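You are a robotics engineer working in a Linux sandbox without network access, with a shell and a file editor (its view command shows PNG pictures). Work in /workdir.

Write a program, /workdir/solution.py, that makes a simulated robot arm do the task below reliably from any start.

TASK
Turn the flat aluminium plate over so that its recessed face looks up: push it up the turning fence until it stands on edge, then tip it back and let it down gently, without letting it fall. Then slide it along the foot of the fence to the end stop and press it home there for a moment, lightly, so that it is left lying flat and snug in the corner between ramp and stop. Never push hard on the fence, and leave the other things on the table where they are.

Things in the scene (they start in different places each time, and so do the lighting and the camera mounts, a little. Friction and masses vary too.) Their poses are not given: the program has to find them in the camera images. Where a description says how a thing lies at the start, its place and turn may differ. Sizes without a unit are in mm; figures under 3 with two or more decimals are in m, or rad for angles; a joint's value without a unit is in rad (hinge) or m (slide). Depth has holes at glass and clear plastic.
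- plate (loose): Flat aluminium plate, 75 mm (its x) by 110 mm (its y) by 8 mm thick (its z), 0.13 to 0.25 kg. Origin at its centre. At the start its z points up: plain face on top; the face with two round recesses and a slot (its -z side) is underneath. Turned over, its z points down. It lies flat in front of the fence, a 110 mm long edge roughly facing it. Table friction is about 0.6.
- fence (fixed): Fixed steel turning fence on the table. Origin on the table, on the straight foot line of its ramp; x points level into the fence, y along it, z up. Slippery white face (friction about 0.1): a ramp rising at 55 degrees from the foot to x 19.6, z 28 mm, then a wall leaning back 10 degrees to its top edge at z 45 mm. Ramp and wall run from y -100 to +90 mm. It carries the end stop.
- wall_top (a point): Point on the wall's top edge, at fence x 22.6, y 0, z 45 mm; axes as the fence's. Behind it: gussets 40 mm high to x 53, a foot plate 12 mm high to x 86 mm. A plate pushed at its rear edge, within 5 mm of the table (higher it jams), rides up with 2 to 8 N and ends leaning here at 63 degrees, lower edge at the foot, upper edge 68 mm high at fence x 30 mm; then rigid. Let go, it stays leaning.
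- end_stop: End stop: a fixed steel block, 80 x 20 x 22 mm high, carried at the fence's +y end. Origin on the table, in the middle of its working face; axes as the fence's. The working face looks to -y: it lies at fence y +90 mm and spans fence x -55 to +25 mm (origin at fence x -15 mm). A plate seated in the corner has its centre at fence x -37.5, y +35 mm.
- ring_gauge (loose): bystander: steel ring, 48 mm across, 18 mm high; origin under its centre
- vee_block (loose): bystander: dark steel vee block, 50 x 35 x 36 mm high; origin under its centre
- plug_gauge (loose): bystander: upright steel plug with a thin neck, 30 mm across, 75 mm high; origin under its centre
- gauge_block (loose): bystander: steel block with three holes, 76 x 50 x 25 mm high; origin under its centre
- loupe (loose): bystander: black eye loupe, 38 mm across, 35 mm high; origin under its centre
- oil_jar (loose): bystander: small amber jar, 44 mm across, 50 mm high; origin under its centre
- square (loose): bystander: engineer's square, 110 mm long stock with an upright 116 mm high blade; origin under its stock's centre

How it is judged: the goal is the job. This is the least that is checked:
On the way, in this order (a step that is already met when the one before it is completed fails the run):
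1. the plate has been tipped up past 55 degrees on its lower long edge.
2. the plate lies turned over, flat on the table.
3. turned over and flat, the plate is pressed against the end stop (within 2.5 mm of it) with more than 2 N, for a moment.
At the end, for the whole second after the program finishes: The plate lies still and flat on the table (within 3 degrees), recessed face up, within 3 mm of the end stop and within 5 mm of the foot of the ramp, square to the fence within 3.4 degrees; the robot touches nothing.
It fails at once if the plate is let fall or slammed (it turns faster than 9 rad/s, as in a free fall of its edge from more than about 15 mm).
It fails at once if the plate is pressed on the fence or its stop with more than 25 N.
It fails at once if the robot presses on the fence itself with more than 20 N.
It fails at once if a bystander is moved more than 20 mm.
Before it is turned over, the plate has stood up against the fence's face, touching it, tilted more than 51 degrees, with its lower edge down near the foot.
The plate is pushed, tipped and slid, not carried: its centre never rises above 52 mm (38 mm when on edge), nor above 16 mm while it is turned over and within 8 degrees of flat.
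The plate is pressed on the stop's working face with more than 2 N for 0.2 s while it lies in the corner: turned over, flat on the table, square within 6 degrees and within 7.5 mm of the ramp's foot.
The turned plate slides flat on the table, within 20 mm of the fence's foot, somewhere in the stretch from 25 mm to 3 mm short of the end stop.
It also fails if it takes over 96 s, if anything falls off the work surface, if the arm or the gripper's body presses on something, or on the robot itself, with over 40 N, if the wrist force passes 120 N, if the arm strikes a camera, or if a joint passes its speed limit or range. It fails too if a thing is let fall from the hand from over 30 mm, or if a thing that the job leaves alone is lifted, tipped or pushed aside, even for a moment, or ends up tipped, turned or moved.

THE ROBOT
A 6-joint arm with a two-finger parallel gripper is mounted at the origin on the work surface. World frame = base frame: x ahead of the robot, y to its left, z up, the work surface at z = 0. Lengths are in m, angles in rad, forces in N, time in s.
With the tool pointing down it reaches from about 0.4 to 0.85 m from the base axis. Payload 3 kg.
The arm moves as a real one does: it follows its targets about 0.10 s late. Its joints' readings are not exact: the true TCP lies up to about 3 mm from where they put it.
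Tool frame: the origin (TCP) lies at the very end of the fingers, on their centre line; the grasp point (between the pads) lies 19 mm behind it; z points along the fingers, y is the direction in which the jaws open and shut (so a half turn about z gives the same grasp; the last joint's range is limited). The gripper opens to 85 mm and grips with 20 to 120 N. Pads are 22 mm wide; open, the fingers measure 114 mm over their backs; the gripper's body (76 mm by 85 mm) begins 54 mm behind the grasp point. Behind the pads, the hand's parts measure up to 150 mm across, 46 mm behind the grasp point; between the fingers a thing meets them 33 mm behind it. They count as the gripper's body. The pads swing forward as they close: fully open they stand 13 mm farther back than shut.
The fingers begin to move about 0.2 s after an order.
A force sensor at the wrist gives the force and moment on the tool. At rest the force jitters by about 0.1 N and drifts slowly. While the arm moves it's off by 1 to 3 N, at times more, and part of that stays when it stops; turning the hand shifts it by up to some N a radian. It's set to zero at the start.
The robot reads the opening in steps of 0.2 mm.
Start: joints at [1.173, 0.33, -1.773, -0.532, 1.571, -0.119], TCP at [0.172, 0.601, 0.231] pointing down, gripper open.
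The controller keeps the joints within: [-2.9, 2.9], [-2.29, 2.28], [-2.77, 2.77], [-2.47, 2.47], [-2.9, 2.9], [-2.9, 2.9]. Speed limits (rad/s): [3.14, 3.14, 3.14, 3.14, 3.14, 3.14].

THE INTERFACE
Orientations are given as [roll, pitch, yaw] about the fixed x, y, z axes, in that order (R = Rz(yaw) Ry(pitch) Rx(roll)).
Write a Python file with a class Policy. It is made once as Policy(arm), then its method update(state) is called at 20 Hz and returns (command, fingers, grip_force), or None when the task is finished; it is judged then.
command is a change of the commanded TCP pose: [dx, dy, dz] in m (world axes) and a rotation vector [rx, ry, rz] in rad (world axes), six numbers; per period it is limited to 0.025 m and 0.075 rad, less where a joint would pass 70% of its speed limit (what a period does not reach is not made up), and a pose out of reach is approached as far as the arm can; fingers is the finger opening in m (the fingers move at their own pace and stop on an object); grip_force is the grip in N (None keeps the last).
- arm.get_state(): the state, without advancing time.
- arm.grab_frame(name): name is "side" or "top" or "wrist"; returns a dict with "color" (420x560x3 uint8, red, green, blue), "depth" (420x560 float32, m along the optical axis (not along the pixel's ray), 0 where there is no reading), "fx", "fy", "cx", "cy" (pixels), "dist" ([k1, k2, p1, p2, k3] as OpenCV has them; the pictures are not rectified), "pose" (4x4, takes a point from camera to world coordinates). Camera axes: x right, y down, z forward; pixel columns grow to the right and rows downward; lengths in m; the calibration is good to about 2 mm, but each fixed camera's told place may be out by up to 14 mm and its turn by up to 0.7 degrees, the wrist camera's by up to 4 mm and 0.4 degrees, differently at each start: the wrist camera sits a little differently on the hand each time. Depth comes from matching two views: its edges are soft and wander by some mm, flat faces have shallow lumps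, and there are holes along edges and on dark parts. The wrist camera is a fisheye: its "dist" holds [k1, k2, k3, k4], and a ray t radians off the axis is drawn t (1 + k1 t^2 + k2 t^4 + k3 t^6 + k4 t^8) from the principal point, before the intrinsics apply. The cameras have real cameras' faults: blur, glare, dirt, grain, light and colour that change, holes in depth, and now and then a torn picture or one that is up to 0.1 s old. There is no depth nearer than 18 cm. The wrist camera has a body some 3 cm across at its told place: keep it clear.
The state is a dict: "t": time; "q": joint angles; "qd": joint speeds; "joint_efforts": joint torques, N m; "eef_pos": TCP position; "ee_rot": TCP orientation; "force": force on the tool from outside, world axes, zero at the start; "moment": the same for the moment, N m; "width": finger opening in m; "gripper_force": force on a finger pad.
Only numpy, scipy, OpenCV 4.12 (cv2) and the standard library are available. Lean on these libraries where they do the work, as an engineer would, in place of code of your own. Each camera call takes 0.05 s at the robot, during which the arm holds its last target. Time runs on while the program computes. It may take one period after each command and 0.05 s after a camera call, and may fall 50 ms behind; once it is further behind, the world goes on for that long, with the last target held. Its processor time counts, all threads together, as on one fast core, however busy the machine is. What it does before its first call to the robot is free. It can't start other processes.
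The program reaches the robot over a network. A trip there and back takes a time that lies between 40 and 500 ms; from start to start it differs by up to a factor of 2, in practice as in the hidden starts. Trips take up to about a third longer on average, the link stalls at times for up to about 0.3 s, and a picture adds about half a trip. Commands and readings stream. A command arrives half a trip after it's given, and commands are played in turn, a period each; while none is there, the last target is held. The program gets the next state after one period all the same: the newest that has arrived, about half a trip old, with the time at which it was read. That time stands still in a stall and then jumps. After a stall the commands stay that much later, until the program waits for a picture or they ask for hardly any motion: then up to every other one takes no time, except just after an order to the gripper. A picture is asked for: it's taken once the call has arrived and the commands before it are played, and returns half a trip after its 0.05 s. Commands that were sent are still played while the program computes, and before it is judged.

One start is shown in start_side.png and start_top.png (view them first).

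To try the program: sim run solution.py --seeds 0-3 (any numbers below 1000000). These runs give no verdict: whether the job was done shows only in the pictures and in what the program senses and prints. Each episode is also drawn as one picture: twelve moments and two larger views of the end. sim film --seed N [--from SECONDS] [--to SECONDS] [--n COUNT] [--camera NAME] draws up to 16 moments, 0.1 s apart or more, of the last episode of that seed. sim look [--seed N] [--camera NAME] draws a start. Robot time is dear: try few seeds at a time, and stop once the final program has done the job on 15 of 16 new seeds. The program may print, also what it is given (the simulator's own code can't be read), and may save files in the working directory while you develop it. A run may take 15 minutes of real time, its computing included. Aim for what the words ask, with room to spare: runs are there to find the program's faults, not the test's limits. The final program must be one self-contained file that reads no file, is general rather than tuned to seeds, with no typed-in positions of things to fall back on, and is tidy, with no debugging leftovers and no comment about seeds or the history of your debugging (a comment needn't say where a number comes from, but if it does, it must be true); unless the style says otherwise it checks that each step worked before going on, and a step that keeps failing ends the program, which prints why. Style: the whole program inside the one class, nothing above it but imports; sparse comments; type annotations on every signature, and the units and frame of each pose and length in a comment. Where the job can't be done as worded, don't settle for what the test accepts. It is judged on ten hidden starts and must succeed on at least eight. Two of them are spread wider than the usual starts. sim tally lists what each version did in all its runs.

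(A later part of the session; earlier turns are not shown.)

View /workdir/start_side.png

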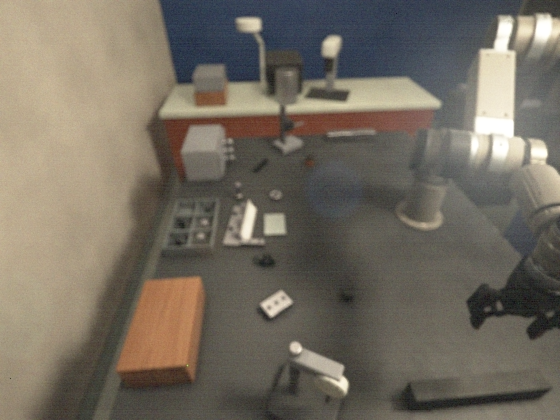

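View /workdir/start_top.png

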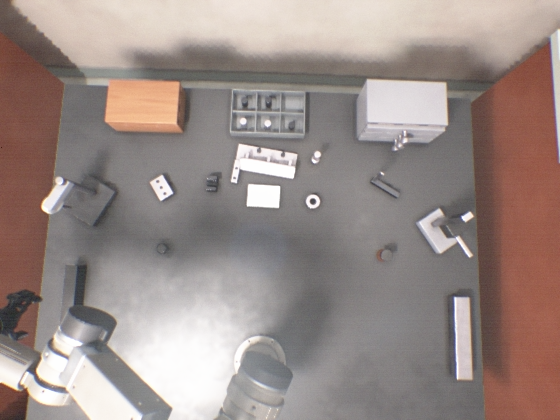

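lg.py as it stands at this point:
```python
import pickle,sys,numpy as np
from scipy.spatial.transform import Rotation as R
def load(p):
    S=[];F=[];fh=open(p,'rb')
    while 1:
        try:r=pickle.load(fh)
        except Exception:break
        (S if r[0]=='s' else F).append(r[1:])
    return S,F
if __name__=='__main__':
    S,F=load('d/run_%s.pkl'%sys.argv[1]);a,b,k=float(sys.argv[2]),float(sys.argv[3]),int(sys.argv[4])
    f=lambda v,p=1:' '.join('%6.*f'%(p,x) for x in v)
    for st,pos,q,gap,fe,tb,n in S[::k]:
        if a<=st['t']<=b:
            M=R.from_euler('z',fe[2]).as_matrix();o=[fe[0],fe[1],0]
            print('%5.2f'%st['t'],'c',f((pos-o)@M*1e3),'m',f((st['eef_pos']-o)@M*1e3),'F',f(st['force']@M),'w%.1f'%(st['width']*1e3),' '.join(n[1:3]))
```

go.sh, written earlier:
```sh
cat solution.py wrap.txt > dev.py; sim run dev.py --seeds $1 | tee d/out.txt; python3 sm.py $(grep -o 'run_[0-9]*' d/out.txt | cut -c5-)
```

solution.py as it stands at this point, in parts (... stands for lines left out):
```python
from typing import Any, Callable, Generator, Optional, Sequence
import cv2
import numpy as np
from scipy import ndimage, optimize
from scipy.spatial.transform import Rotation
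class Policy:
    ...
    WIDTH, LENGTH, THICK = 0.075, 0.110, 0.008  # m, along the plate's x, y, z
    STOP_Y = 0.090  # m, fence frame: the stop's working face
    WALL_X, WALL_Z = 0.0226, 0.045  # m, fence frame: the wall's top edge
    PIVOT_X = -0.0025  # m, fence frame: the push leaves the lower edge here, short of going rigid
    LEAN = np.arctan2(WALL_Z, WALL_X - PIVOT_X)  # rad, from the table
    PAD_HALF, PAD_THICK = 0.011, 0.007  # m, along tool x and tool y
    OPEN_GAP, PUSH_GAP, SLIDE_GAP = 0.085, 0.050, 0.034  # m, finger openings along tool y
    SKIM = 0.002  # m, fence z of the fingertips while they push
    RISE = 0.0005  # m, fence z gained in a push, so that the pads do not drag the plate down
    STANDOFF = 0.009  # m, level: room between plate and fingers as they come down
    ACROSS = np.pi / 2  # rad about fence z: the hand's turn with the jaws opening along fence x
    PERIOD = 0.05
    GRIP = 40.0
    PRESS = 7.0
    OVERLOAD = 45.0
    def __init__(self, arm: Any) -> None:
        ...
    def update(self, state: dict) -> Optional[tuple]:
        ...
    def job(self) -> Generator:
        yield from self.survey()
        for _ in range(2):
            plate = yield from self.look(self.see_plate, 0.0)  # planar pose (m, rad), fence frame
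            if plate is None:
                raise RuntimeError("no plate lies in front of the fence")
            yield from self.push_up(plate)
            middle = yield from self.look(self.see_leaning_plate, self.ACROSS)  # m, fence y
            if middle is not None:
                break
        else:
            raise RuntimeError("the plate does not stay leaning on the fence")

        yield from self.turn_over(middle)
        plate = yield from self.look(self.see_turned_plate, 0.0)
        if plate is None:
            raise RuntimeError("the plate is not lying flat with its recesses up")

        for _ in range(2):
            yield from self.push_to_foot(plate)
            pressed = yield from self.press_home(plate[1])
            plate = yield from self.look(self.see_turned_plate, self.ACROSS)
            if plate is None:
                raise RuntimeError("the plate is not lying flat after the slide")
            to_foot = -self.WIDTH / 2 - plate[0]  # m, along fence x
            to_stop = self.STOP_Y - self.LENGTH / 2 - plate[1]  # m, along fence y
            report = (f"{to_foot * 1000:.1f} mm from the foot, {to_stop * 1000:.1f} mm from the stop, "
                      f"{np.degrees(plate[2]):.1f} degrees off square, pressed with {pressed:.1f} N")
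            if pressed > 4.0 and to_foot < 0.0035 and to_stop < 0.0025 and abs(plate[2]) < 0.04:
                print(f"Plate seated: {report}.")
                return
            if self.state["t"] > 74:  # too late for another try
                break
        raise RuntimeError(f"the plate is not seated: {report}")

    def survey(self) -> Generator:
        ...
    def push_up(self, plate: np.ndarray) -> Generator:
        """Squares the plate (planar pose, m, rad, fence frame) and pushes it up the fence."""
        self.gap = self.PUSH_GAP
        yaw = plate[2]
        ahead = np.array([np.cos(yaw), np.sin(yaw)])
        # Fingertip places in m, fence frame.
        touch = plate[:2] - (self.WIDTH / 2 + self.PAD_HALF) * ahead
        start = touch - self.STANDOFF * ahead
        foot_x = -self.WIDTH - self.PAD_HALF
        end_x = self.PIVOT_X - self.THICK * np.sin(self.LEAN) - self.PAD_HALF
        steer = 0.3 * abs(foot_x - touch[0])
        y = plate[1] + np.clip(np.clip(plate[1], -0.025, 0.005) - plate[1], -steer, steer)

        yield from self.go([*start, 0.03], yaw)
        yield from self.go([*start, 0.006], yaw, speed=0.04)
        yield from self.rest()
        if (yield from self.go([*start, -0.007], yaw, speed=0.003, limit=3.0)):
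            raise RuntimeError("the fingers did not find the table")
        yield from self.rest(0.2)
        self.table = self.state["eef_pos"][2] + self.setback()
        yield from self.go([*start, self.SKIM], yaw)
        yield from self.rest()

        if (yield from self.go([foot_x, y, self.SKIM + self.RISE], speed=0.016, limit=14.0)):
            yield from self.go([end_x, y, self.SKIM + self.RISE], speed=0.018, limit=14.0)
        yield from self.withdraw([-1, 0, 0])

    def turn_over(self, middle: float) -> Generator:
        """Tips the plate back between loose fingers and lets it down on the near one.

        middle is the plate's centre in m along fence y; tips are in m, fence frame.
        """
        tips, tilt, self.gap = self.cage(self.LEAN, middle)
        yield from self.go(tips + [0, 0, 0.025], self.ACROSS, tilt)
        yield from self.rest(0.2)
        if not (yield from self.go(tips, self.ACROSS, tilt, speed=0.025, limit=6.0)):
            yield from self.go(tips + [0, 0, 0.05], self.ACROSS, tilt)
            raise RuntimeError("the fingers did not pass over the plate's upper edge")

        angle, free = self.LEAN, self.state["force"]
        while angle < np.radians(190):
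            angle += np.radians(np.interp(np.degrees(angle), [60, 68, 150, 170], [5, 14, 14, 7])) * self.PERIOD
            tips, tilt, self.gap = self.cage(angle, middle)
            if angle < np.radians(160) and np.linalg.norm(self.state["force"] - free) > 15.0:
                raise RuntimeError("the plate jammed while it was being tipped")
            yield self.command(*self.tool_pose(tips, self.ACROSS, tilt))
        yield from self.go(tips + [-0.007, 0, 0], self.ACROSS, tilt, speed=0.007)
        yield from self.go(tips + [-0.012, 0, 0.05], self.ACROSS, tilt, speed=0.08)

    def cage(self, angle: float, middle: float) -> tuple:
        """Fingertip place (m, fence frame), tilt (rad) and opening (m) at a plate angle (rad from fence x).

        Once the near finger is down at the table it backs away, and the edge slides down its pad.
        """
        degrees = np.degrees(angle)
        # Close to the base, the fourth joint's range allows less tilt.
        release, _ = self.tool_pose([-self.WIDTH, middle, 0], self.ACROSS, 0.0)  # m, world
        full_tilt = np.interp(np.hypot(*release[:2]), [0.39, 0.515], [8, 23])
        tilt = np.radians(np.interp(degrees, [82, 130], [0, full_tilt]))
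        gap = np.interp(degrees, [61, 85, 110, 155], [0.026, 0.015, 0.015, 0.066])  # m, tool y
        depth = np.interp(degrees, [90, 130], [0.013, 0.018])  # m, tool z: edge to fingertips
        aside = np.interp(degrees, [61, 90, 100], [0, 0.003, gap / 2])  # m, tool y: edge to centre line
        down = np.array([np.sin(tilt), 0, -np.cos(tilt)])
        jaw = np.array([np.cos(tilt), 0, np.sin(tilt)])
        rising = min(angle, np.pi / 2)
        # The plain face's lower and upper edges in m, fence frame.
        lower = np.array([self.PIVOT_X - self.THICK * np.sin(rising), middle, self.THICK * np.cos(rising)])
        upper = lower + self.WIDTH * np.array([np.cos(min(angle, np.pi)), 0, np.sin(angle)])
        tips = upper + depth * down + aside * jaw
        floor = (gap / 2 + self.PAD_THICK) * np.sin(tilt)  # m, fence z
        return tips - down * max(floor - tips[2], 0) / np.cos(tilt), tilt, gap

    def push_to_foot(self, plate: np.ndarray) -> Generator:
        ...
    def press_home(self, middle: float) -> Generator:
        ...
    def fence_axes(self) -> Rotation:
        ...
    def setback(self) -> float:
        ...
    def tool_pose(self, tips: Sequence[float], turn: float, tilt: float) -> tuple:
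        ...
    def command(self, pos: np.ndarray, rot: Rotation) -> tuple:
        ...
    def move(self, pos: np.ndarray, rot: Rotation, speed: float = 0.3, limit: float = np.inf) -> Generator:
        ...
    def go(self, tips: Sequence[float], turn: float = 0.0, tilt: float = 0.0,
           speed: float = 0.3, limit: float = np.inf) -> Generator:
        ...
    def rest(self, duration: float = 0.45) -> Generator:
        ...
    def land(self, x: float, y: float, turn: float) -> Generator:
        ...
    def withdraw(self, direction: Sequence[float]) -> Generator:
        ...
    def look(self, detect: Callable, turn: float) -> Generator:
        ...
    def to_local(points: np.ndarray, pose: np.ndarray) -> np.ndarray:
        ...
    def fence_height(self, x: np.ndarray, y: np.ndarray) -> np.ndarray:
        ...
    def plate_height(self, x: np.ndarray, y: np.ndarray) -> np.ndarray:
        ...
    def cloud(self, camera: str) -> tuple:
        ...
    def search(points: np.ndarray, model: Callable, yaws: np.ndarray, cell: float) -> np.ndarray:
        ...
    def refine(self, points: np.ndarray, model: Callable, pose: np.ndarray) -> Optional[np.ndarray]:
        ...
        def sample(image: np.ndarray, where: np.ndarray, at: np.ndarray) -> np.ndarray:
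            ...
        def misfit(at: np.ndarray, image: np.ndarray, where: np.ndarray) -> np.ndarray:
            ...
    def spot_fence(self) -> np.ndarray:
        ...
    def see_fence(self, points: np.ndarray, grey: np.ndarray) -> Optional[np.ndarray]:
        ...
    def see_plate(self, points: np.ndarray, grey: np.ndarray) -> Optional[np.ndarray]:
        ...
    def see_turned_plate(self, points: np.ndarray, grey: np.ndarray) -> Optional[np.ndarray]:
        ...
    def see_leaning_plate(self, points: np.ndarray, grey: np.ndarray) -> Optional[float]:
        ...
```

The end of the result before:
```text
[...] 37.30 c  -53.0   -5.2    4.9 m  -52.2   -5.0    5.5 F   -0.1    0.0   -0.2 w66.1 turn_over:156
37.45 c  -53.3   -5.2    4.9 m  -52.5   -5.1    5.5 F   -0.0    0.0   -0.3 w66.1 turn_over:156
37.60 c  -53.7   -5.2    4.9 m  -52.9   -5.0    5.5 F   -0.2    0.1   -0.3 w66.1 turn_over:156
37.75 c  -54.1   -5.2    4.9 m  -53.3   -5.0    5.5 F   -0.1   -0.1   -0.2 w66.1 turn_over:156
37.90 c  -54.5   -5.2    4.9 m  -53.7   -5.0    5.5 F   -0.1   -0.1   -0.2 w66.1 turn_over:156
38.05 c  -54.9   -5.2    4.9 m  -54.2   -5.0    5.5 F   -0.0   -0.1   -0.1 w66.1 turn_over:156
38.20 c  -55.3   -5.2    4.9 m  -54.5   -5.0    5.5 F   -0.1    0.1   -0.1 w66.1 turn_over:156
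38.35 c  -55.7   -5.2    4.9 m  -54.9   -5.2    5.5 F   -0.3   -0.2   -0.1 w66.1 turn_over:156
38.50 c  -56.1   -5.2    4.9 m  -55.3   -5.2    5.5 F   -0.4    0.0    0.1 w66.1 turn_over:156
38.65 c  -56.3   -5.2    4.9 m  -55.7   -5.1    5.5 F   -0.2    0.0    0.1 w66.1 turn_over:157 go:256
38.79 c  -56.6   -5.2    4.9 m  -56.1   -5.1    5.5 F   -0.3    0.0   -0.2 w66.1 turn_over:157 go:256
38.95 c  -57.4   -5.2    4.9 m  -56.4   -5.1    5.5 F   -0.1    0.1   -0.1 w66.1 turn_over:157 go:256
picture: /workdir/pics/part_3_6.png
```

```bash
cd /workdir; sim film --seed 6 --from 34.7 --to 36.2 --n 16 --camera wrist; python3 lg.py 359355 35 35.8 1; python3 lg.py 316404 36.5 40.5 1 | cut -c1-82
```

View /workdir/pics/part_4_6.png

```text
picture: /workdir/pics/part_4_6.png
35.00 c  -44.3   -5.2    5.9 m  -43.2   -4.8    9.6 F   -1.2    0.2   -0.9 w66.1 turn_over:156
35.05 c  -44.4   -5.2    5.3 m  -43.4   -4.9    9.0 F   -1.1    0.0   -0.6 w66.1 turn_over:156
35.10 c  -44.6   -5.2    4.9 m  -43.6   -5.0    8.4 F   -1.0    0.3   -0.6 w66.1 turn_over:156
35.15 c  -44.9   -5.2    4.9 m  -43.8   -5.0    7.8 F   -1.0    0.3   -0.9 w66.1 turn_over:156
35.20 c  -45.2   -5.2    4.9 m  -43.9   -5.0    7.3 F   -1.2    0.2   -0.8 w66.1 turn_over:156
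35.25 c  -45.5   -5.2    4.9 m  -44.1   -5.0    6.7 F   -0.9    0.2   -0.9 w66.1 turn_over:156
35.30 c  -45.7   -5.2    4.9 m  -44.3   -5.0    6.1 F   -1.1    0.6   -0.9 w66.1 turn_over:156
35.35 c  -46.0   -5.2    4.9 m  -44.5   -5.0    5.7 F   -1.1    0.3   -1.1 w66.1 turn_over:156
35.40 c  -46.3   -5.2    4.9 m  -44.5   -5.0    5.6 F   -0.4    0.4   -0.1 w66.1 turn_over:156
35.45 c  -46.5   -5.2    4.9 m  -44.5   -5.0    5.7 F   -0.2    0.5   -0.0 w66.1 turn_over:156
35.50 c  -46.8   -5.2    4.9 m  -44.4   -5.0    5.8 F   -0.2    0.6   -0.1 w66.1 turn_over:156
35.55 c  -47.0   -5.2    4.9 m  -44.4   -5.0    5.9 F   -0.3    0.3   -0.2 w66.1 turn_over:156
35.59 c  -47.2   -5.2    4.9 m  -44.3   -5.0    6.0 F   -0.3    0.3   -0.3 w66.1 turn_over:156
35.65 c  -47.4   -5.2    4.9 m  -44.2   -5.0    6.2 F   -0.2    0.3   -0.1 w66.1 turn_over:156
35.70 c  -47.7   -5.2    4.9 m  -44.2   -5.0    6.3 F   -0.3    0.3   -0.1 w66.1 turn_over:156
35.75 c  -47.9   -5.2    4.9 m  -44.1   -5.0    6.4 F    0.1    0.3   -0.1 w66.1 turn_over:156
35.80 c  -48.1   -5.2    4.9 m  -44.7   -4.9    6.2 F   -0.4    0.1   -0.3 w66.1 turn_over:156
36.52 c  -40.6    3.2   16.6 m  -39.1    3.3   20.6 F   -0.5    0.2   -0.4 w65.1 t
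36.58 c  -40.9    3.2   15.9 m  -39.3    3.2   19.9 F   -1.0   -0.1   -0.6 w65.7 t
36.62 c  -41.1    3.2   15.2 m  -39.6    3.1   19.2 F   -1.0   -0.2   -0.5 w66.1 t
36.67 c  -41.4    3.2   14.6 m  -39.9    3.0   18.4 F   -0.7   -0.0   -0.8 w66.1 t
36.73 c  -41.6    3.2   13.9 m  -40.3    3.3   17.8 F   -0.8    0.0   -0.4 w66.1 t
36.78 c  -41.8    3.2   13.3 m  -40.7    3.5   17.0 F   -0.8    0.1   -0.5 w66.1 t
36.83 c  -42.1    3.2   12.7 m  -40.9    3.5   16.4 F   -1.2   -0.1   -0.5 w66.1 t
36.88 c  -42.3    3.2   12.0 m  -41.2    3.6   15.7 F   -1.2   -0.3   -0.6 w66.1 t
36.93 c  -42.5    3.2   11.4 m  -41.5    3.6   15.0 F   -0.7    0.1   -0.4 w66.1 t
36.98 c  -42.6    3.2   10.8 m  -41.7    3.6   14.4 F   -0.8    0.2   -0.4 w66.1 t
37.03 c  -42.8    3.2   10.2 m  -41.9    3.6   13.7 F   -0.6   -0.3   -0.3 w66.1 t
37.08 c  -43.0    3.2    9.7 m  -42.1    3.6   13.2 F   -0.4   -0.6   -0.5 w66.1 t
37.13 c  -43.2    3.2    9.1 m  -42.3    3.6   12.5 F   -0.3   -0.2   -0.8 w66.1 t
37.18 c  -43.3    3.2    8.5 m  -42.5    3.6   11.8 F   -0.5   -0.1   -0.8 w66.1 t
37.23 c  -43.5    3.2    8.2 m  -42.7    3.6   11.2 F   -0.4   -0.2   -0.5 w66.1 t
37.28 c  -43.9    3.2    8.2 m  -42.9    3.6   10.6 F   -0.5   -0.2   -0.9 w66.1 t
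37.33 c  -44.2    3.2    8.2 m  -43.0    3.6   10.1 F   -0.5    0.0   -0.4 w66.1 t
37.38 c  -44.6    3.2    8.2 m  -43.2    3.6    9.6 F   -0.5    0.1   -0.7 w66.1 t
37.42 c  -44.9    3.2    8.2 m  -43.3    3.5    9.1 F   -0.7    0.1   -0.5 w66.1 t
37.48 c  -45.2    3.2    8.2 m  -43.5    3.4    8.9 F   -0.8    0.1   -0.6 w66.1 t
37.52 c  -45.5    3.2    8.2 m  -43.5    3.5    8.9 F   -0.9    0.1   -0.7 w66.1 t
37.58 c  -45.8    3.2    8.2 m  -43.5    3.6    9.1 F   -0.8    0.0   -0.8 w66.1 t
37.63 c  -46.1    3.2    8.2 m  -43.5    3.8    9.4 F   -0.3   -0.0    0.1 w66.1 t
37.67 c  -46.4    3.2    8.2 m  -43.4    3.9    9.5 F   -0.1   -0.1    0.1 w66.1 t
37.73 c  -46.6    3.2    8.2 m  -43.4    4.0    9.7 F    0.1    0.2   -0.1 w66.1 t
37.77 c  -46.9    3.2    8.2 m  -43.4    4.2    9.8 F    0.1    0.1   -0.1 w66.1 t
37.83 c  -47.2    3.2    8.2 m  -43.6    4.3    9.9 F   -0.0   -0.0   -0.1 w66.1 t
37.88 c  -47.4    3.2    8.2 m  -44.3    4.1    9.7 F    0.1   -0.4    0.2 w66.1 t
37.92 c  -47.7    3.2    8.2 m  -44.9    4.0    9.5 F   -0.1    0.0    0.1 w66.1 t
37.98 c  -47.9    3.2    8.2 m  -45.5    3.9    9.3 F   -0.2    0.0   -0.2 w66.1 t
38.03 c  -48.2    3.2    8.2 m  -46.1    3.8    9.2 F   -0.0   -0.1    0.0 w66.1 t
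38.08 c  -48.4    3.2    8.2 m  -46.5    3.8    9.1 F   -0.4    0.6    0.0 w66.1 t
38.13 c  -48.6    3.2    8.2 m  -46.9    3.5    9.0 F   -0.1    0.2   -0.1 w66.1 t
38.17 c  -48.9    3.2    8.2 m  -47.2    3.4    9.0 F   -0.1    0.0    0.1 w66.1 t
38.23 c  -49.1    3.2    8.2 m  -47.6    3.4    8.9 F   -0.3    0.3    0.1 w66.1 t
38.28 c  -49.3    3.2    8.2 m  -47.9    3.4    8.9 F   -0.1    0.2    0.2 w66.1 t
38.33 c  -49.5    3.2    8.2 m  -48.2    3.4    8.9 F   -0.3    0.1    0.1 w66.1 t
38.38 c  -49.8    3.2    8.2 m  -48.5    3.4    8.9 F   -0.2    0.1    0.2 w66.1 t
38.43 c  -50.0    3.2    8.2 m  -48.8    3.4    8.8 F   -0.3    0.2    0.0 w66.1 t
38.48 c  -50.2    3.2    8.2 m  -49.0    3.4    8.8 F   -0.2   -0.0    0.1 w66.1 t
38.52 c  -50.4    3.2    8.2 m  -49.2    3.4    8.8 F   -0.1   -0.0    0.1 w66.1 t
38.58 c  -50.6    3.2    8.2 m  -49.5    3.4    8.8 F   -0.2   -0.0   -0.1 w66.1 t
38.62 c  -50.9    3.2    8.2 m  -49.7    3.4    8.8 F   -0.1    0.0    0.0 w66.1 t
38.68 c  -51.1    3.2    8.2 m  -50.0    3.4    8.8 F   -0.1   -0.0    0.2 w66.1 t
38.73 c  -51.3    3.2    8.2 m  -50.2    3.4    8.8 F    0.0    0.1    0.2 w66.1 t
38.77 c  -51.5    3.2    8.2 m  -50.4    3.5    8.8 F    0.0    0.1    0.3 w66.1 t
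38.83 c  -51.7    3.2    8.2 m  -50.6    3.5    8.8 F    0.0    0.1    0.3 w66.1 t
38.88 c  -51.9    3.2    8.2 m  -50.8    3.5    8.8 F    0.0    0.0    0.1 w66.1 t
38.92 c  -52.1    3.2    8.2 m  -51.0    3.5    8.8 F    0.0    0.3   -0.0 w66.1 t
38.98 c  -52.2    3.2    8.2 m  -51.3    3.5    8.8 F   -0.1    0.2    0.0 w66.1 t
39.02 c  -52.4    3.2    8.2 m  -51.5    3.5    8.8 F    0.2    0.2    0.1 w66.1 t
39.08 c  -52.6    3.2    8.2 m  -51.7    3.5    8.8 F    0.1    0.2    0.0 w66.1 t
39.13 c  -52.8    3.2    8.2 m  -51.9    3.5    8.7 F    0.1    0.4    0.1 w66.1 t
39.18 c  -53.0    3.2    8.2 m  -52.1    3.6    8.8 F    0.1   -0.0    0.4 w66.1 t
39.23 c  -53.2    3.2    8.2 m  -52.2    3.4    8.8 F   -0.0   -0.0    0.1 w66.1 t
39.28 c  -53.3    3.2    8.2 m  -52.4    3.3    8.8 F    0.1    0.1    0.2 w66.1 t
39.33 c  -53.5    3.2    8.2 m  -52.6    3.3    8.8 F   -0.2   -0.1   -0.0 w66.1 t
39.38 c  -53.7    3.2    8.2 m  -52.8    3.3    8.8 F   -0.2    0.0    0.2 w66.1 t
39.42 c  -53.9    3.2    8.2 m  -52.9    3.3    8.8 F   -0.2    0.0    0.0 w66.1 t
39.48 c  -54.0    3.2    8.2 m  -53.1    3.4    8.8 F    0.0   -0.0    0.0 w66.1 t
39.53 c  -54.2    3.2    8.2 m  -53.3    3.3    8.8 F   -0.1    0.1   -0.0 w66.1 t
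39.58 c  -54.4    3.2    8.2 m  -53.5    3.4    8.8 F   -0.2   -0.1    0.0 w66.1 t
39.62 c  -54.6    3.2    8.2 m  -53.6    3.4    8.8 F   -0.3   -0.1    0.1 w66.1 t
39.67 c  -54.7    3.2    8.2 m  -53.8    3.4    8.8 F   -0.1    0.0    0.2 w66.1 t
39.73 c  -54.9    3.2    8.2 m  -54.0    3.4    8.8 F   -0.2   -0.0    0.3 w66.1 t
39.77 c  -55.1    3.2    8.2 m  -54.2    3.4    8.8 F   -0.1   -0.2    0.2 w66.1 t
39.83 c  -55.3    3.2    8.2 m  -54.4    3.4    8.8 F   -0.1    0.0    0.3 w66.1 t
39.88 c  -55.4    3.2    8.2 m  -54.5    3.4    8.8 F   -0.3   -0.0    0.1 w66.1 t
39.93 c  -55.6    3.2    8.2 m  -54.7    3.4    8.8 F   -0.2   -0.2    0.3 w66.1 t
39.98 c  -55.8    3.2    8.2 m  -54.9    3.4    8.7 F   -0.2   -0.0    0.2 w66.1 t
40.02 c  -55.9    3.2    8.2 m  -55.1    3.4    8.8 F   -0.3   -0.1    0.5 w66.1 t
40.08 c  -56.1    3.2    8.2 m  -55.3    3.5    8.8 F   -0.2   -0.0    0.3 w66.1 t
40.13 c  -56.3    3.2    8.2 m  -55.4    3.5    8.8 F   -0.2   -0.1    0.1 w66.1 t
40.18 c  -56.5    3.2    8.2 m  -55.6    3.5    8.8 F   -0.1    0.3    0.3 w66.1 t
40.23 c  -56.6    3.2    8.2 m  -55.8    3.5    8.7 F   -0.1    0.2    0.3 w66.1 t
40.28 c  -56.8    3.2    8.2 m  -56.0    3.5    8.8 F   -0.1    0.1    0.2 w66.1 t
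40.33 c  -57.0    3.2    8.2 m  -56.1    3.5    8.7 F   -0.0   -0.2    0.2 w66.1 t
40.38 c  -57.2    3.2    8.2 m  -56.3    3.5    8.8 F    0.0   -0.1    0.1 w66.1 t
40.42 c  -57.3    3.2    8.2 m  -56.5    3.5    8.7 F   -0.2   -0.1    0.2 w66.1 t
40.48 c  -57.5    3.2    8.2 m  -56.7    3.5    8.7 F    0.0   -0.1    0.2 w66.1 t
```

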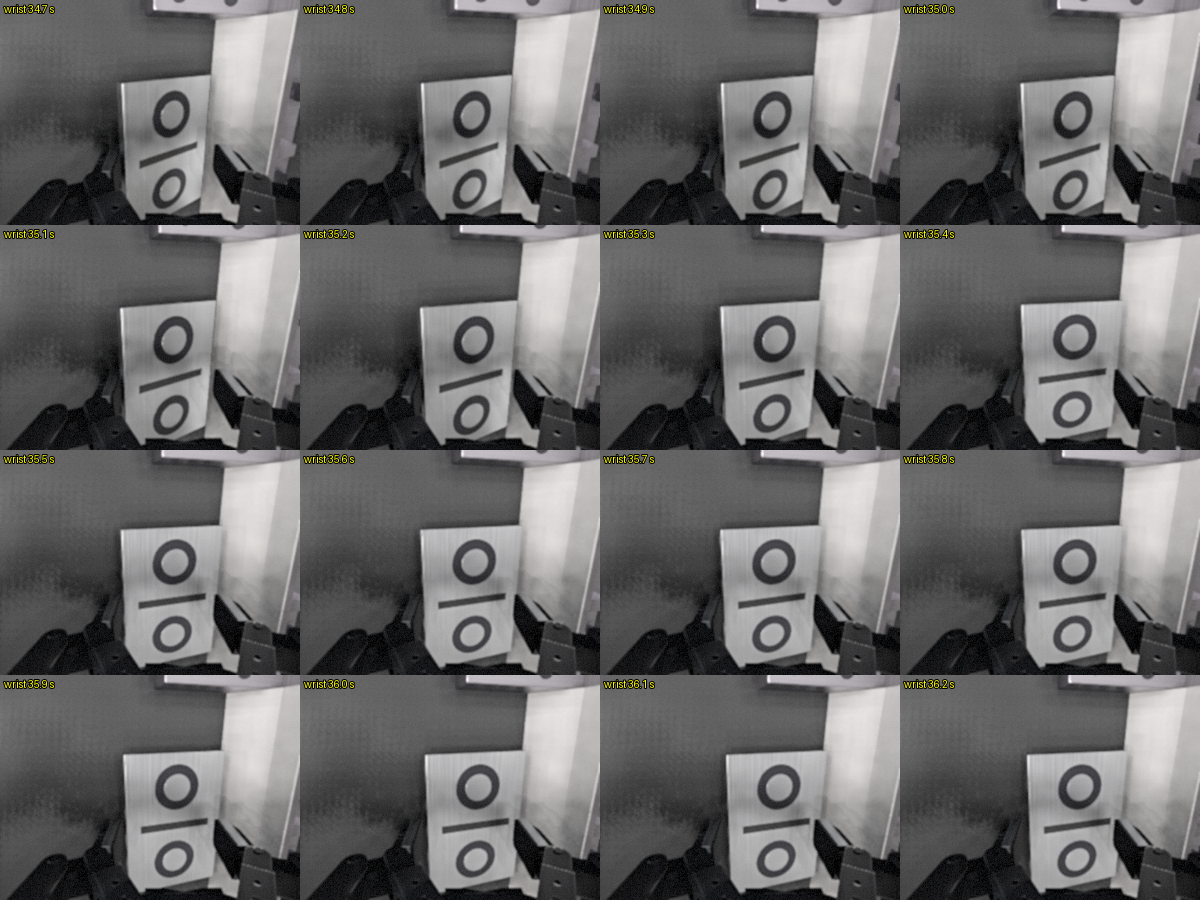

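```bash
cd /workdir; python3 - <<'E'
s=open('solution.py').read()
def rep(a,b):
    global s
    assert a in s,a
    s=s.replace(a,b)
rep('''        upper = lower +''','''        lower[0] *= np.interp(degrees, [135, 158], [1, 0])
        upper = lower +''')
rep('''        Once the near finger is down at the table it backs away, and the edge slides down its pad.
''','''        On the way down the lower edge is slid against the ramp's foot, where it cannot skid.
        Once the near finger is at the table it backs away, and the upper edge slides down its pad.
''')
rep("[60, 68, 150, 170], [5, 14, 14, 7]","[60, 68, 130, 168], [5, 14, 14, 6]")
rep("self.look(self.see_turned_plate, 0.0)","self.look(self.see_turned_plate, self.ACROSS)")
rep('''            yield from self.push_to_foot(plate)
''','''            if plate[0] < -self.WIDTH / 2 - 0.0025 or abs(plate[2]) > 0.03:
                yield from self.push_to_foot(plate)
''')
rep("speed=0.003, limit=3.0","speed=0.0025, limit=3.0")
open('solution.py','w').write(s)
E
sh go.sh 6-9; python3 lg.py 359355 34 41 3| cut -c1-82; sim film --seed 6 --from 36.2 --to 39.2 --n 16 --camera wrist
```

View /workdir/pics/part_5_6.png

```text
seed 6: ran (57.57 s, 0.07 s of it while the program computed)
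  peaks (forces smoothed over 0.04 s; joint_speed as a share of its limit): {'wrist_N': 21.92, 'joint_speed': 0.7}
  printed:
    LOG d/run_359355
    fence [ 0.522   0.0399 -0.1047] [ 0.5325  0.0306 -0.0462] sync [-0.0007  0.0002  0.0006]
    fence [ 0.522   0.0399 -0.1047] [ 0.5309  0.0276 -0.0468] sync [ 0.0011 -0.0004  0.0011]
    plate [-0.0707 -0.0063 -0.0652] ring 383 252.0 590 252.0 mount [0.0009 0.0022] table 0.0000 t 7.2
    lean -0.005323465769750235 795 0.0275 0.0664
    plate [-0.0382 -0.0054 -0.0027] ring 453 135.0 661 248.0 mount [0.0009 0.0022] table 0.0002 t 44.5
    plate [-0.0394  0.0339 -0.0018] ring 447 149.0 691 246.0 mount [0.0009 0.0022] table 0.0002 t 56.1
    Plate seated: 1.9 mm from the foot, 1.1 mm from the stop, -0.1 degrees off square, pressed with 6.5 N.
seed 7: ran (59.62 s, 0.06 s of it while the program computed)
  peaks (forces smoothed over 0.04 s; joint_speed as a share of its limit): {'wrist_N': 26.0, 'joint_speed': 0.7}
  printed:
    LOG d/run_316404
    fence [ 0.528   0.1515 -0.1047] [ 0.5415  0.156  -0.1183] sync [-0.0002  0.0001  0.0006]
    fence [ 0.528   0.1515 -0.1047] [ 0.5431  0.1555 -0.1188] sync [ 0.0008 -0.      0.0006]
    plate [-0.1016  0.001   0.13  ] ring 340 176.0 531 165.0 mount [ 0.001  -0.0007] table 0.0000 t 7.0
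    lean 0.0031328561333981535 860 0.0274 0.0667
    plate [-0.038   0.0016  0.0015] ring 409 52.0 687 136.0 mount [ 0.001  -0.0007] table 0.0001 t 46.5
    plate [-0.0392  0.034  -0.0012] ring 445 55.0 693 141.0 mount [ 0.001  -0.0007] table 0.0001 t 58.1
    Plate seated: 1.7 mm from the foot, 1.0 mm from the stop, -0.1 degrees off square, pressed with 7.3 N.
seed 8: ran (66.95 s, 0.06 s of it while the program computed)
  peaks (forces smoothed over 0.04 s; joint_speed as a share of its limit): {'wrist_N': 25.54, 'joint_speed': 0.7}
  printed:
    LOG d/run_357549
    fence [0.636  0.1887 0.1047] [0.6313 0.1965 0.1543] sync [-0.0004  0.0003  0.0007]
    fence [0.636  0.1887 0.1047] [0.6322 0.1976 0.1549] sync [ 0.0005 -0.0002  0.0001]
    plate [-0.0759 -0.0133 -0.0488] ring 378 213.0 566 206.0 mount [-0.    -0.001] table 0.0000 t 7.1
    lean -0.012067913862997107 763 0.0273 0.0665
    plate [-0.0414 -0.0126 -0.0059] ring 404 88.0 642 210.0 mount [-0.    -0.001] table -0.0000 t 44.8
    plate [-0.0384  0.0347 -0.0016] ring 440 80.0 689 187.0 mount [-0.    -0.001] table -0.0000 t 65.4
    Plate seated: 0.9 mm from the foot, 0.3 mm from the stop, -0.1 degrees off square, pressed with 6.5 N.
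seed 9: ran (66.34 s, 0.06 s of it while the program computed)
  peaks (forces smoothed over 0.04 s; joint_speed as a share of its limit): {'wrist_N': 17.74, 'joint_speed': 0.7}
  printed:
    LOG d/run_341203
    fence [ 0.6481 -0.0205  0.1047] [ 0.6365 -0.024   0.1511] sync [-0.      0.0003  0.0011]
    fence [ 0.6481 -0.0205  0.1047] [ 0.6363 -0.0262  0.1536] sync [ 0.0002 -0.0017  0.0002]
    plate [-0.0826  0.0026  0.1694] ring 369 205.0 578 204.0 mount [0.0009 0.0013] table 0.0000 t 7.6
    lean 0.005904644702562151 811 0.0288 0.066
    plate [-0.0416  0.0065 -0.0077] ring 447 124.0 692 203.0 mount [0.0009 0.0013] table 0.0001 t 45.5
    plate [-0.038   0.0349 -0.0002] ring 447 126.0 698 201.0 mount [0.0009 0.0013] table 0.0001 t 64.8
    Plate seated: 0.5 mm from the foot, 0.1 mm from the stop, -0.0 degrees off square, pressed with 6.6 N.
seed 6 drawn, picture: /workdir/pics/film_17_6.png
seed 7 drawn, picture: /workdir/pics/film_17_7.png
seed 8 drawn, picture: /workdir/pics/film_17_8.png
seed 9 drawn, picture: /workdir/pics/film_17_9.png
4 run
359355
   push_up:130        13.0-13.1 peak@13.1 [-7.3 -0.5 15.2]
   push_up:132        13.2-13.6 peak@13.3 [-10.1   0.   19.4]
   push_up:136        17.1-21.4 peak@21.4 [-6.5 -0.7  9. ]
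   push_up:137        21.4-22.7 peak@21.4 [-6.5 -0.7  9. ]
   turn_over:157      27.7-40.5 peak@37.2 [-6.7  0.2  0.6]
   press_home:213     50.2-53.1 peak@53.1 [-2.3 -6.7 -1.1]
   press_home:214     53.2-54.6 peak@53.6 [-2.3 -6.8 -1. ]
   r=0.531 qmin [-0.25 -0.15 -2.66 -2.28  1.57 -1.77] qmax [ 1.17  1.08 -1.68 -0.38  1.59  0.04]
316404
   push_up:130        13.0-13.2 peak@13.2 [-8.5 -3.7 17.7]
   push_up:132        13.3-13.7 peak@13.5 [-11.4  -5.7  22.9]
   push_up:136        19.3-23.3 peak@21.1 [-6.4 -0.4  5.6]
   turn_over:157      29.7-42.5 peak@38.1 [-7.6  1.2  1.8]
   press_home:213     51.9-55.0 peak@54.6 [-1.8 -7.5  1.6]
   press_home:214     55.0-56.5 peak@55.2 [-1.9 -7.6  1.5]
   r=0.564 qmin [ 0.02 -0.02 -2.61 -2.25  1.45 -1.43] qmax [ 1.17  1.1  -1.68 -0.38  1.57  0.31]
357549
   survey:99          0.8-3.7 peak@2.5 [-2.4  3.4  0.2]
   push_up:130        13.1-13.3 peak@13.3 [-10.5   0.6  15.4]
   push_up:132        13.3-13.7 peak@13.4 [-14.7  -0.4  20.7]
   push_up:133        13.8-14.2 peak@13.8 [-14.7  -0.4  20.6]
   push_up:135        14.2-17.6 peak@15.4 [-3.2  1.5  2.8]
   push_up:136        17.6-21.8 peak@17.9 [-4.7  0.9  1.3]
   push_to_foot:192   48.7-50.2 peak@50.2 [-5.8  0.6  3.3]
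   push_to_foot:193   50.2-50.5 peak@50.2 [-6.   0.9  3.1]
   push_to_foot:194   50.5-51.8 peak@50.7 [-5.7  1.2  2.7]
   press_home:213     58.6-62.3 peak@62.3 [ 0.5 -6.9 -1. ]
   press_home:214     62.4-63.9 peak@62.8 [ 0.5 -7.1 -0.9]
   r=0.662 qmin [ 0.05  0.12 -2.26 -2.04  1.56 -1.68] qmax [ 1.17  1.09 -1.68 -0.38  1.57  0.08]
341203
   push_up:130        13.4-13.5 peak@13.5 [-9.2  1.7 14.3]
   push_up:132        13.6-14.0 peak@13.6 [-9.8  1.9 14.8]
   push_up:133        14.0-14.5 peak@14.0 [-5.2  1.5  6.2]
   push_up:135        14.5-18.3 peak@16.4 [-3.5 -0.5  2.5]
   push_up:136        18.3-22.4 peak@18.7 [-6.2 -0.5  2.2]
   push_to_foot:193   50.8-51.1 peak@50.9 [-5.3 -0.8  1.3]
   push_to_foot:194   51.1-52.3 peak@51.1 [-4.7 -0.6  0.5]
   press_home:213     58.3-61.7 peak@61.7 [-0.3 -6.8 -1.1]
   press_home:214     61.7-63.3 peak@62.3 [-0.3 -7.  -0.9]
   r=0.636 qmin [-0.28 -0.04 -2.35 -2.1   1.57 -2.  ] qmax [ 1.17  1.08 -1.68 -0.38  1.72 -0.12]
34.00 c  -35.3   -5.3   30.4 m  -37.2   -5.1   33.8 F   -1.1    0.4    0.2 w49.0 t
34.15 c  -34.8   -5.3   28.6 m  -36.1   -5.1   32.3 F   -0.7    0.1   -0.4 w51.0 t
34.30 c  -34.2   -5.3   26.8 m  -35.4   -5.2   30.5 F   -0.7    0.2   -0.8 w52.9 t
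34.45 c  -33.7   -5.3   24.9 m  -34.7   -5.2   28.7 F   -0.6    0.6   -0.6 w54.9 t
34.60 c  -33.0   -5.3   23.1 m  -34.1   -5.2   26.9 F   -0.8    0.2   -0.8 w56.6 t
34.75 c  -32.4   -5.3   21.3 m  -33.5   -5.3   25.1 F   -1.1    0.3   -0.7 w58.4 t
34.90 c  -31.7   -5.3   19.5 m  -32.8   -5.3   23.3 F   -1.2    0.3   -1.0 w60.2 t
35.05 c  -31.1   -5.3   17.8 m  -32.2   -5.4   21.5 F   -1.2   -0.0   -0.5 w61.7 t
35.20 c  -31.0   -5.3   16.2 m  -31.5   -5.4   19.7 F   -1.3    0.2   -0.7 w63.3 t
35.35 c  -31.0   -5.3   14.6 m  -30.9   -5.4   18.0 F   -1.0    0.3   -1.0 w64.9 t
35.50 c  -31.3   -5.3   13.1 m  -30.9   -5.4   16.4 F   -1.1    0.6   -0.7 w66.1 t
35.65 c  -31.9   -5.3   11.7 m  -31.0   -5.4   14.9 F   -1.6    0.4   -0.6 w66.1 t
35.80 c  -32.4   -5.3   10.3 m  -31.4   -5.4   13.4 F   -3.1    0.7   -0.1 w66.1 t
35.95 c  -32.8   -5.3    8.9 m  -31.9   -5.4   11.9 F   -3.5    0.7    0.0 w66.1 t
36.10 c  -33.3   -5.3    7.5 m  -32.4   -5.3   10.5 F   -4.0    0.8    0.4 w66.1 t
36.25 c  -33.6   -5.3    6.2 m  -32.9   -5.3    9.1 F   -4.1    0.4    0.4 w66.1 t
36.40 c  -34.0   -5.3    5.0 m  -33.3   -5.3    7.8 F   -4.3    0.2   -0.1 w66.1 t
36.55 c  -34.6   -5.3    4.8 m  -33.7   -5.3    6.5 F   -4.6    0.1    0.1 w66.1 t
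36.70 c  -35.3   -5.3    4.8 m  -34.0   -5.3    5.5 F   -3.2   -0.0   -0.3 w66.1 t
36.85 c  -35.9   -5.3    4.8 m  -33.9   -5.3    5.7 F   -4.1   -0.0   -0.0 w66.1 t
37.00 c  -36.4   -5.3    4.8 m  -33.8   -5.3    6.0 F   -5.0    0.3    0.3 w66.1 t
37.15 c  -37.0   -5.3    4.8 m  -33.6   -5.3    6.3 F   -6.1    0.1    0.6 w66.1 t
37.30 c  -37.5   -5.3    4.8 m  -33.5   -5.3    6.5 F   -5.1    0.2    0.6 w66.1 t
37.45 c  -38.0   -5.3    4.8 m  -34.9   -5.2    6.3 F   -0.8   -0.1   -1.0 w66.1 t
37.60 c  -38.5   -5.3    4.8 m  -36.6   -5.1    5.8 F   -1.2    0.2   -1.1 w66.1 t
37.75 c  -39.0   -5.3    4.8 m  -37.6   -5.1    5.6 F   -1.0   -0.1   -1.0 w66.1 t
37.90 c  -39.5   -5.3    4.8 m  -38.4   -5.0    5.5 F   -0.9   -0.1   -1.1 w66.1 t
38.05 c  -39.9   -5.3    4.8 m  -39.0   -5.0    5.4 F   -0.9   -0.1   -1.0 w66.1 t
38.20 c  -40.3   -5.3    4.8 m  -39.5   -4.9    5.4 F   -1.0    0.1   -1.1 w66.1 t
38.35 c  -40.8   -5.3    4.8 m  -40.0   -4.9    5.4 F   -1.1   -0.1   -1.1 w66.1 t
38.50 c  -41.1   -5.3    4.8 m  -40.4   -4.9    5.4 F   -1.2    0.1   -0.9 w66.1 t
38.65 c  -41.5   -5.3    4.8 m  -40.8   -4.9    5.4 F   -1.0    0.1   -0.9 w66.1 t
38.79 c  -41.9   -5.3    4.8 m  -41.2   -4.8    5.4 F   -1.2    0.1   -1.2 w66.1 t
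38.95 c  -42.2   -5.3    4.8 m  -41.6   -4.8    5.4 F   -1.0    0.2   -1.1 w66.1 t
39.10 c  -42.5   -5.3    4.8 m  -41.9   -4.8    5.5 F   -1.2    0.4   -0.1 w66.1 t
39.25 c  -42.9   -5.3    4.8 m  -42.1   -4.8    5.5 F   -0.4    0.2    0.2 w66.1 t
39.40 c  -43.2   -5.3    4.8 m  -42.5   -4.7    5.5 F   -0.5    0.1    0.0 w66.1 t
39.55 c  -43.5   -5.3    4.8 m  -42.9   -4.7    5.4 F   -0.5    0.0    0.1 w66.1 t
39.70 c  -43.9   -5.3    4.8 m  -43.3   -4.7    5.4 F   -0.6   -0.1    0.0 w66.1 t
39.85 c  -44.2   -5.3    4.8 m  -43.6   -4.7    5.4 F   -0.5   -0.0    0.1 w66.1 t
40.00 c  -44.5   -5.3    4.8 m  -43.9   -4.7    5.4 F   -0.4   -0.0    0.2 w66.1 t
40.15 c  -44.9   -5.3    4.8 m  -44.3   -4.7    5.4 F   -0.4   -0.0    0.2 w66.1 t
40.30 c  -45.2   -5.3    4.8 m  -44.6   -4.6    5.4 F   -0.6    0.1    0.3 w66.1 t
40.45 c  -45.5   -5.3    4.8 m  -44.9   -5.2    5.4 F   -0.6    0.2    0.0 w66.1 t
40.60 c  -45.8   -5.3    4.8 m  -45.2   -5.3    5.4 F   -0.4    0.4    0.1 w66.1 t
40.75 c  -46.0   -5.3    4.8 m  -45.5   -5.3    5.4 F   -0.5    0.3   -0.1 w66.1 t
40.90 c  -46.8   -5.3    4.8 m  -45.8   -5.3    5.4 F   -0.4    0.2   -0.1 w66.1 t
picture: /workdir/pics/part_5_6.png
```

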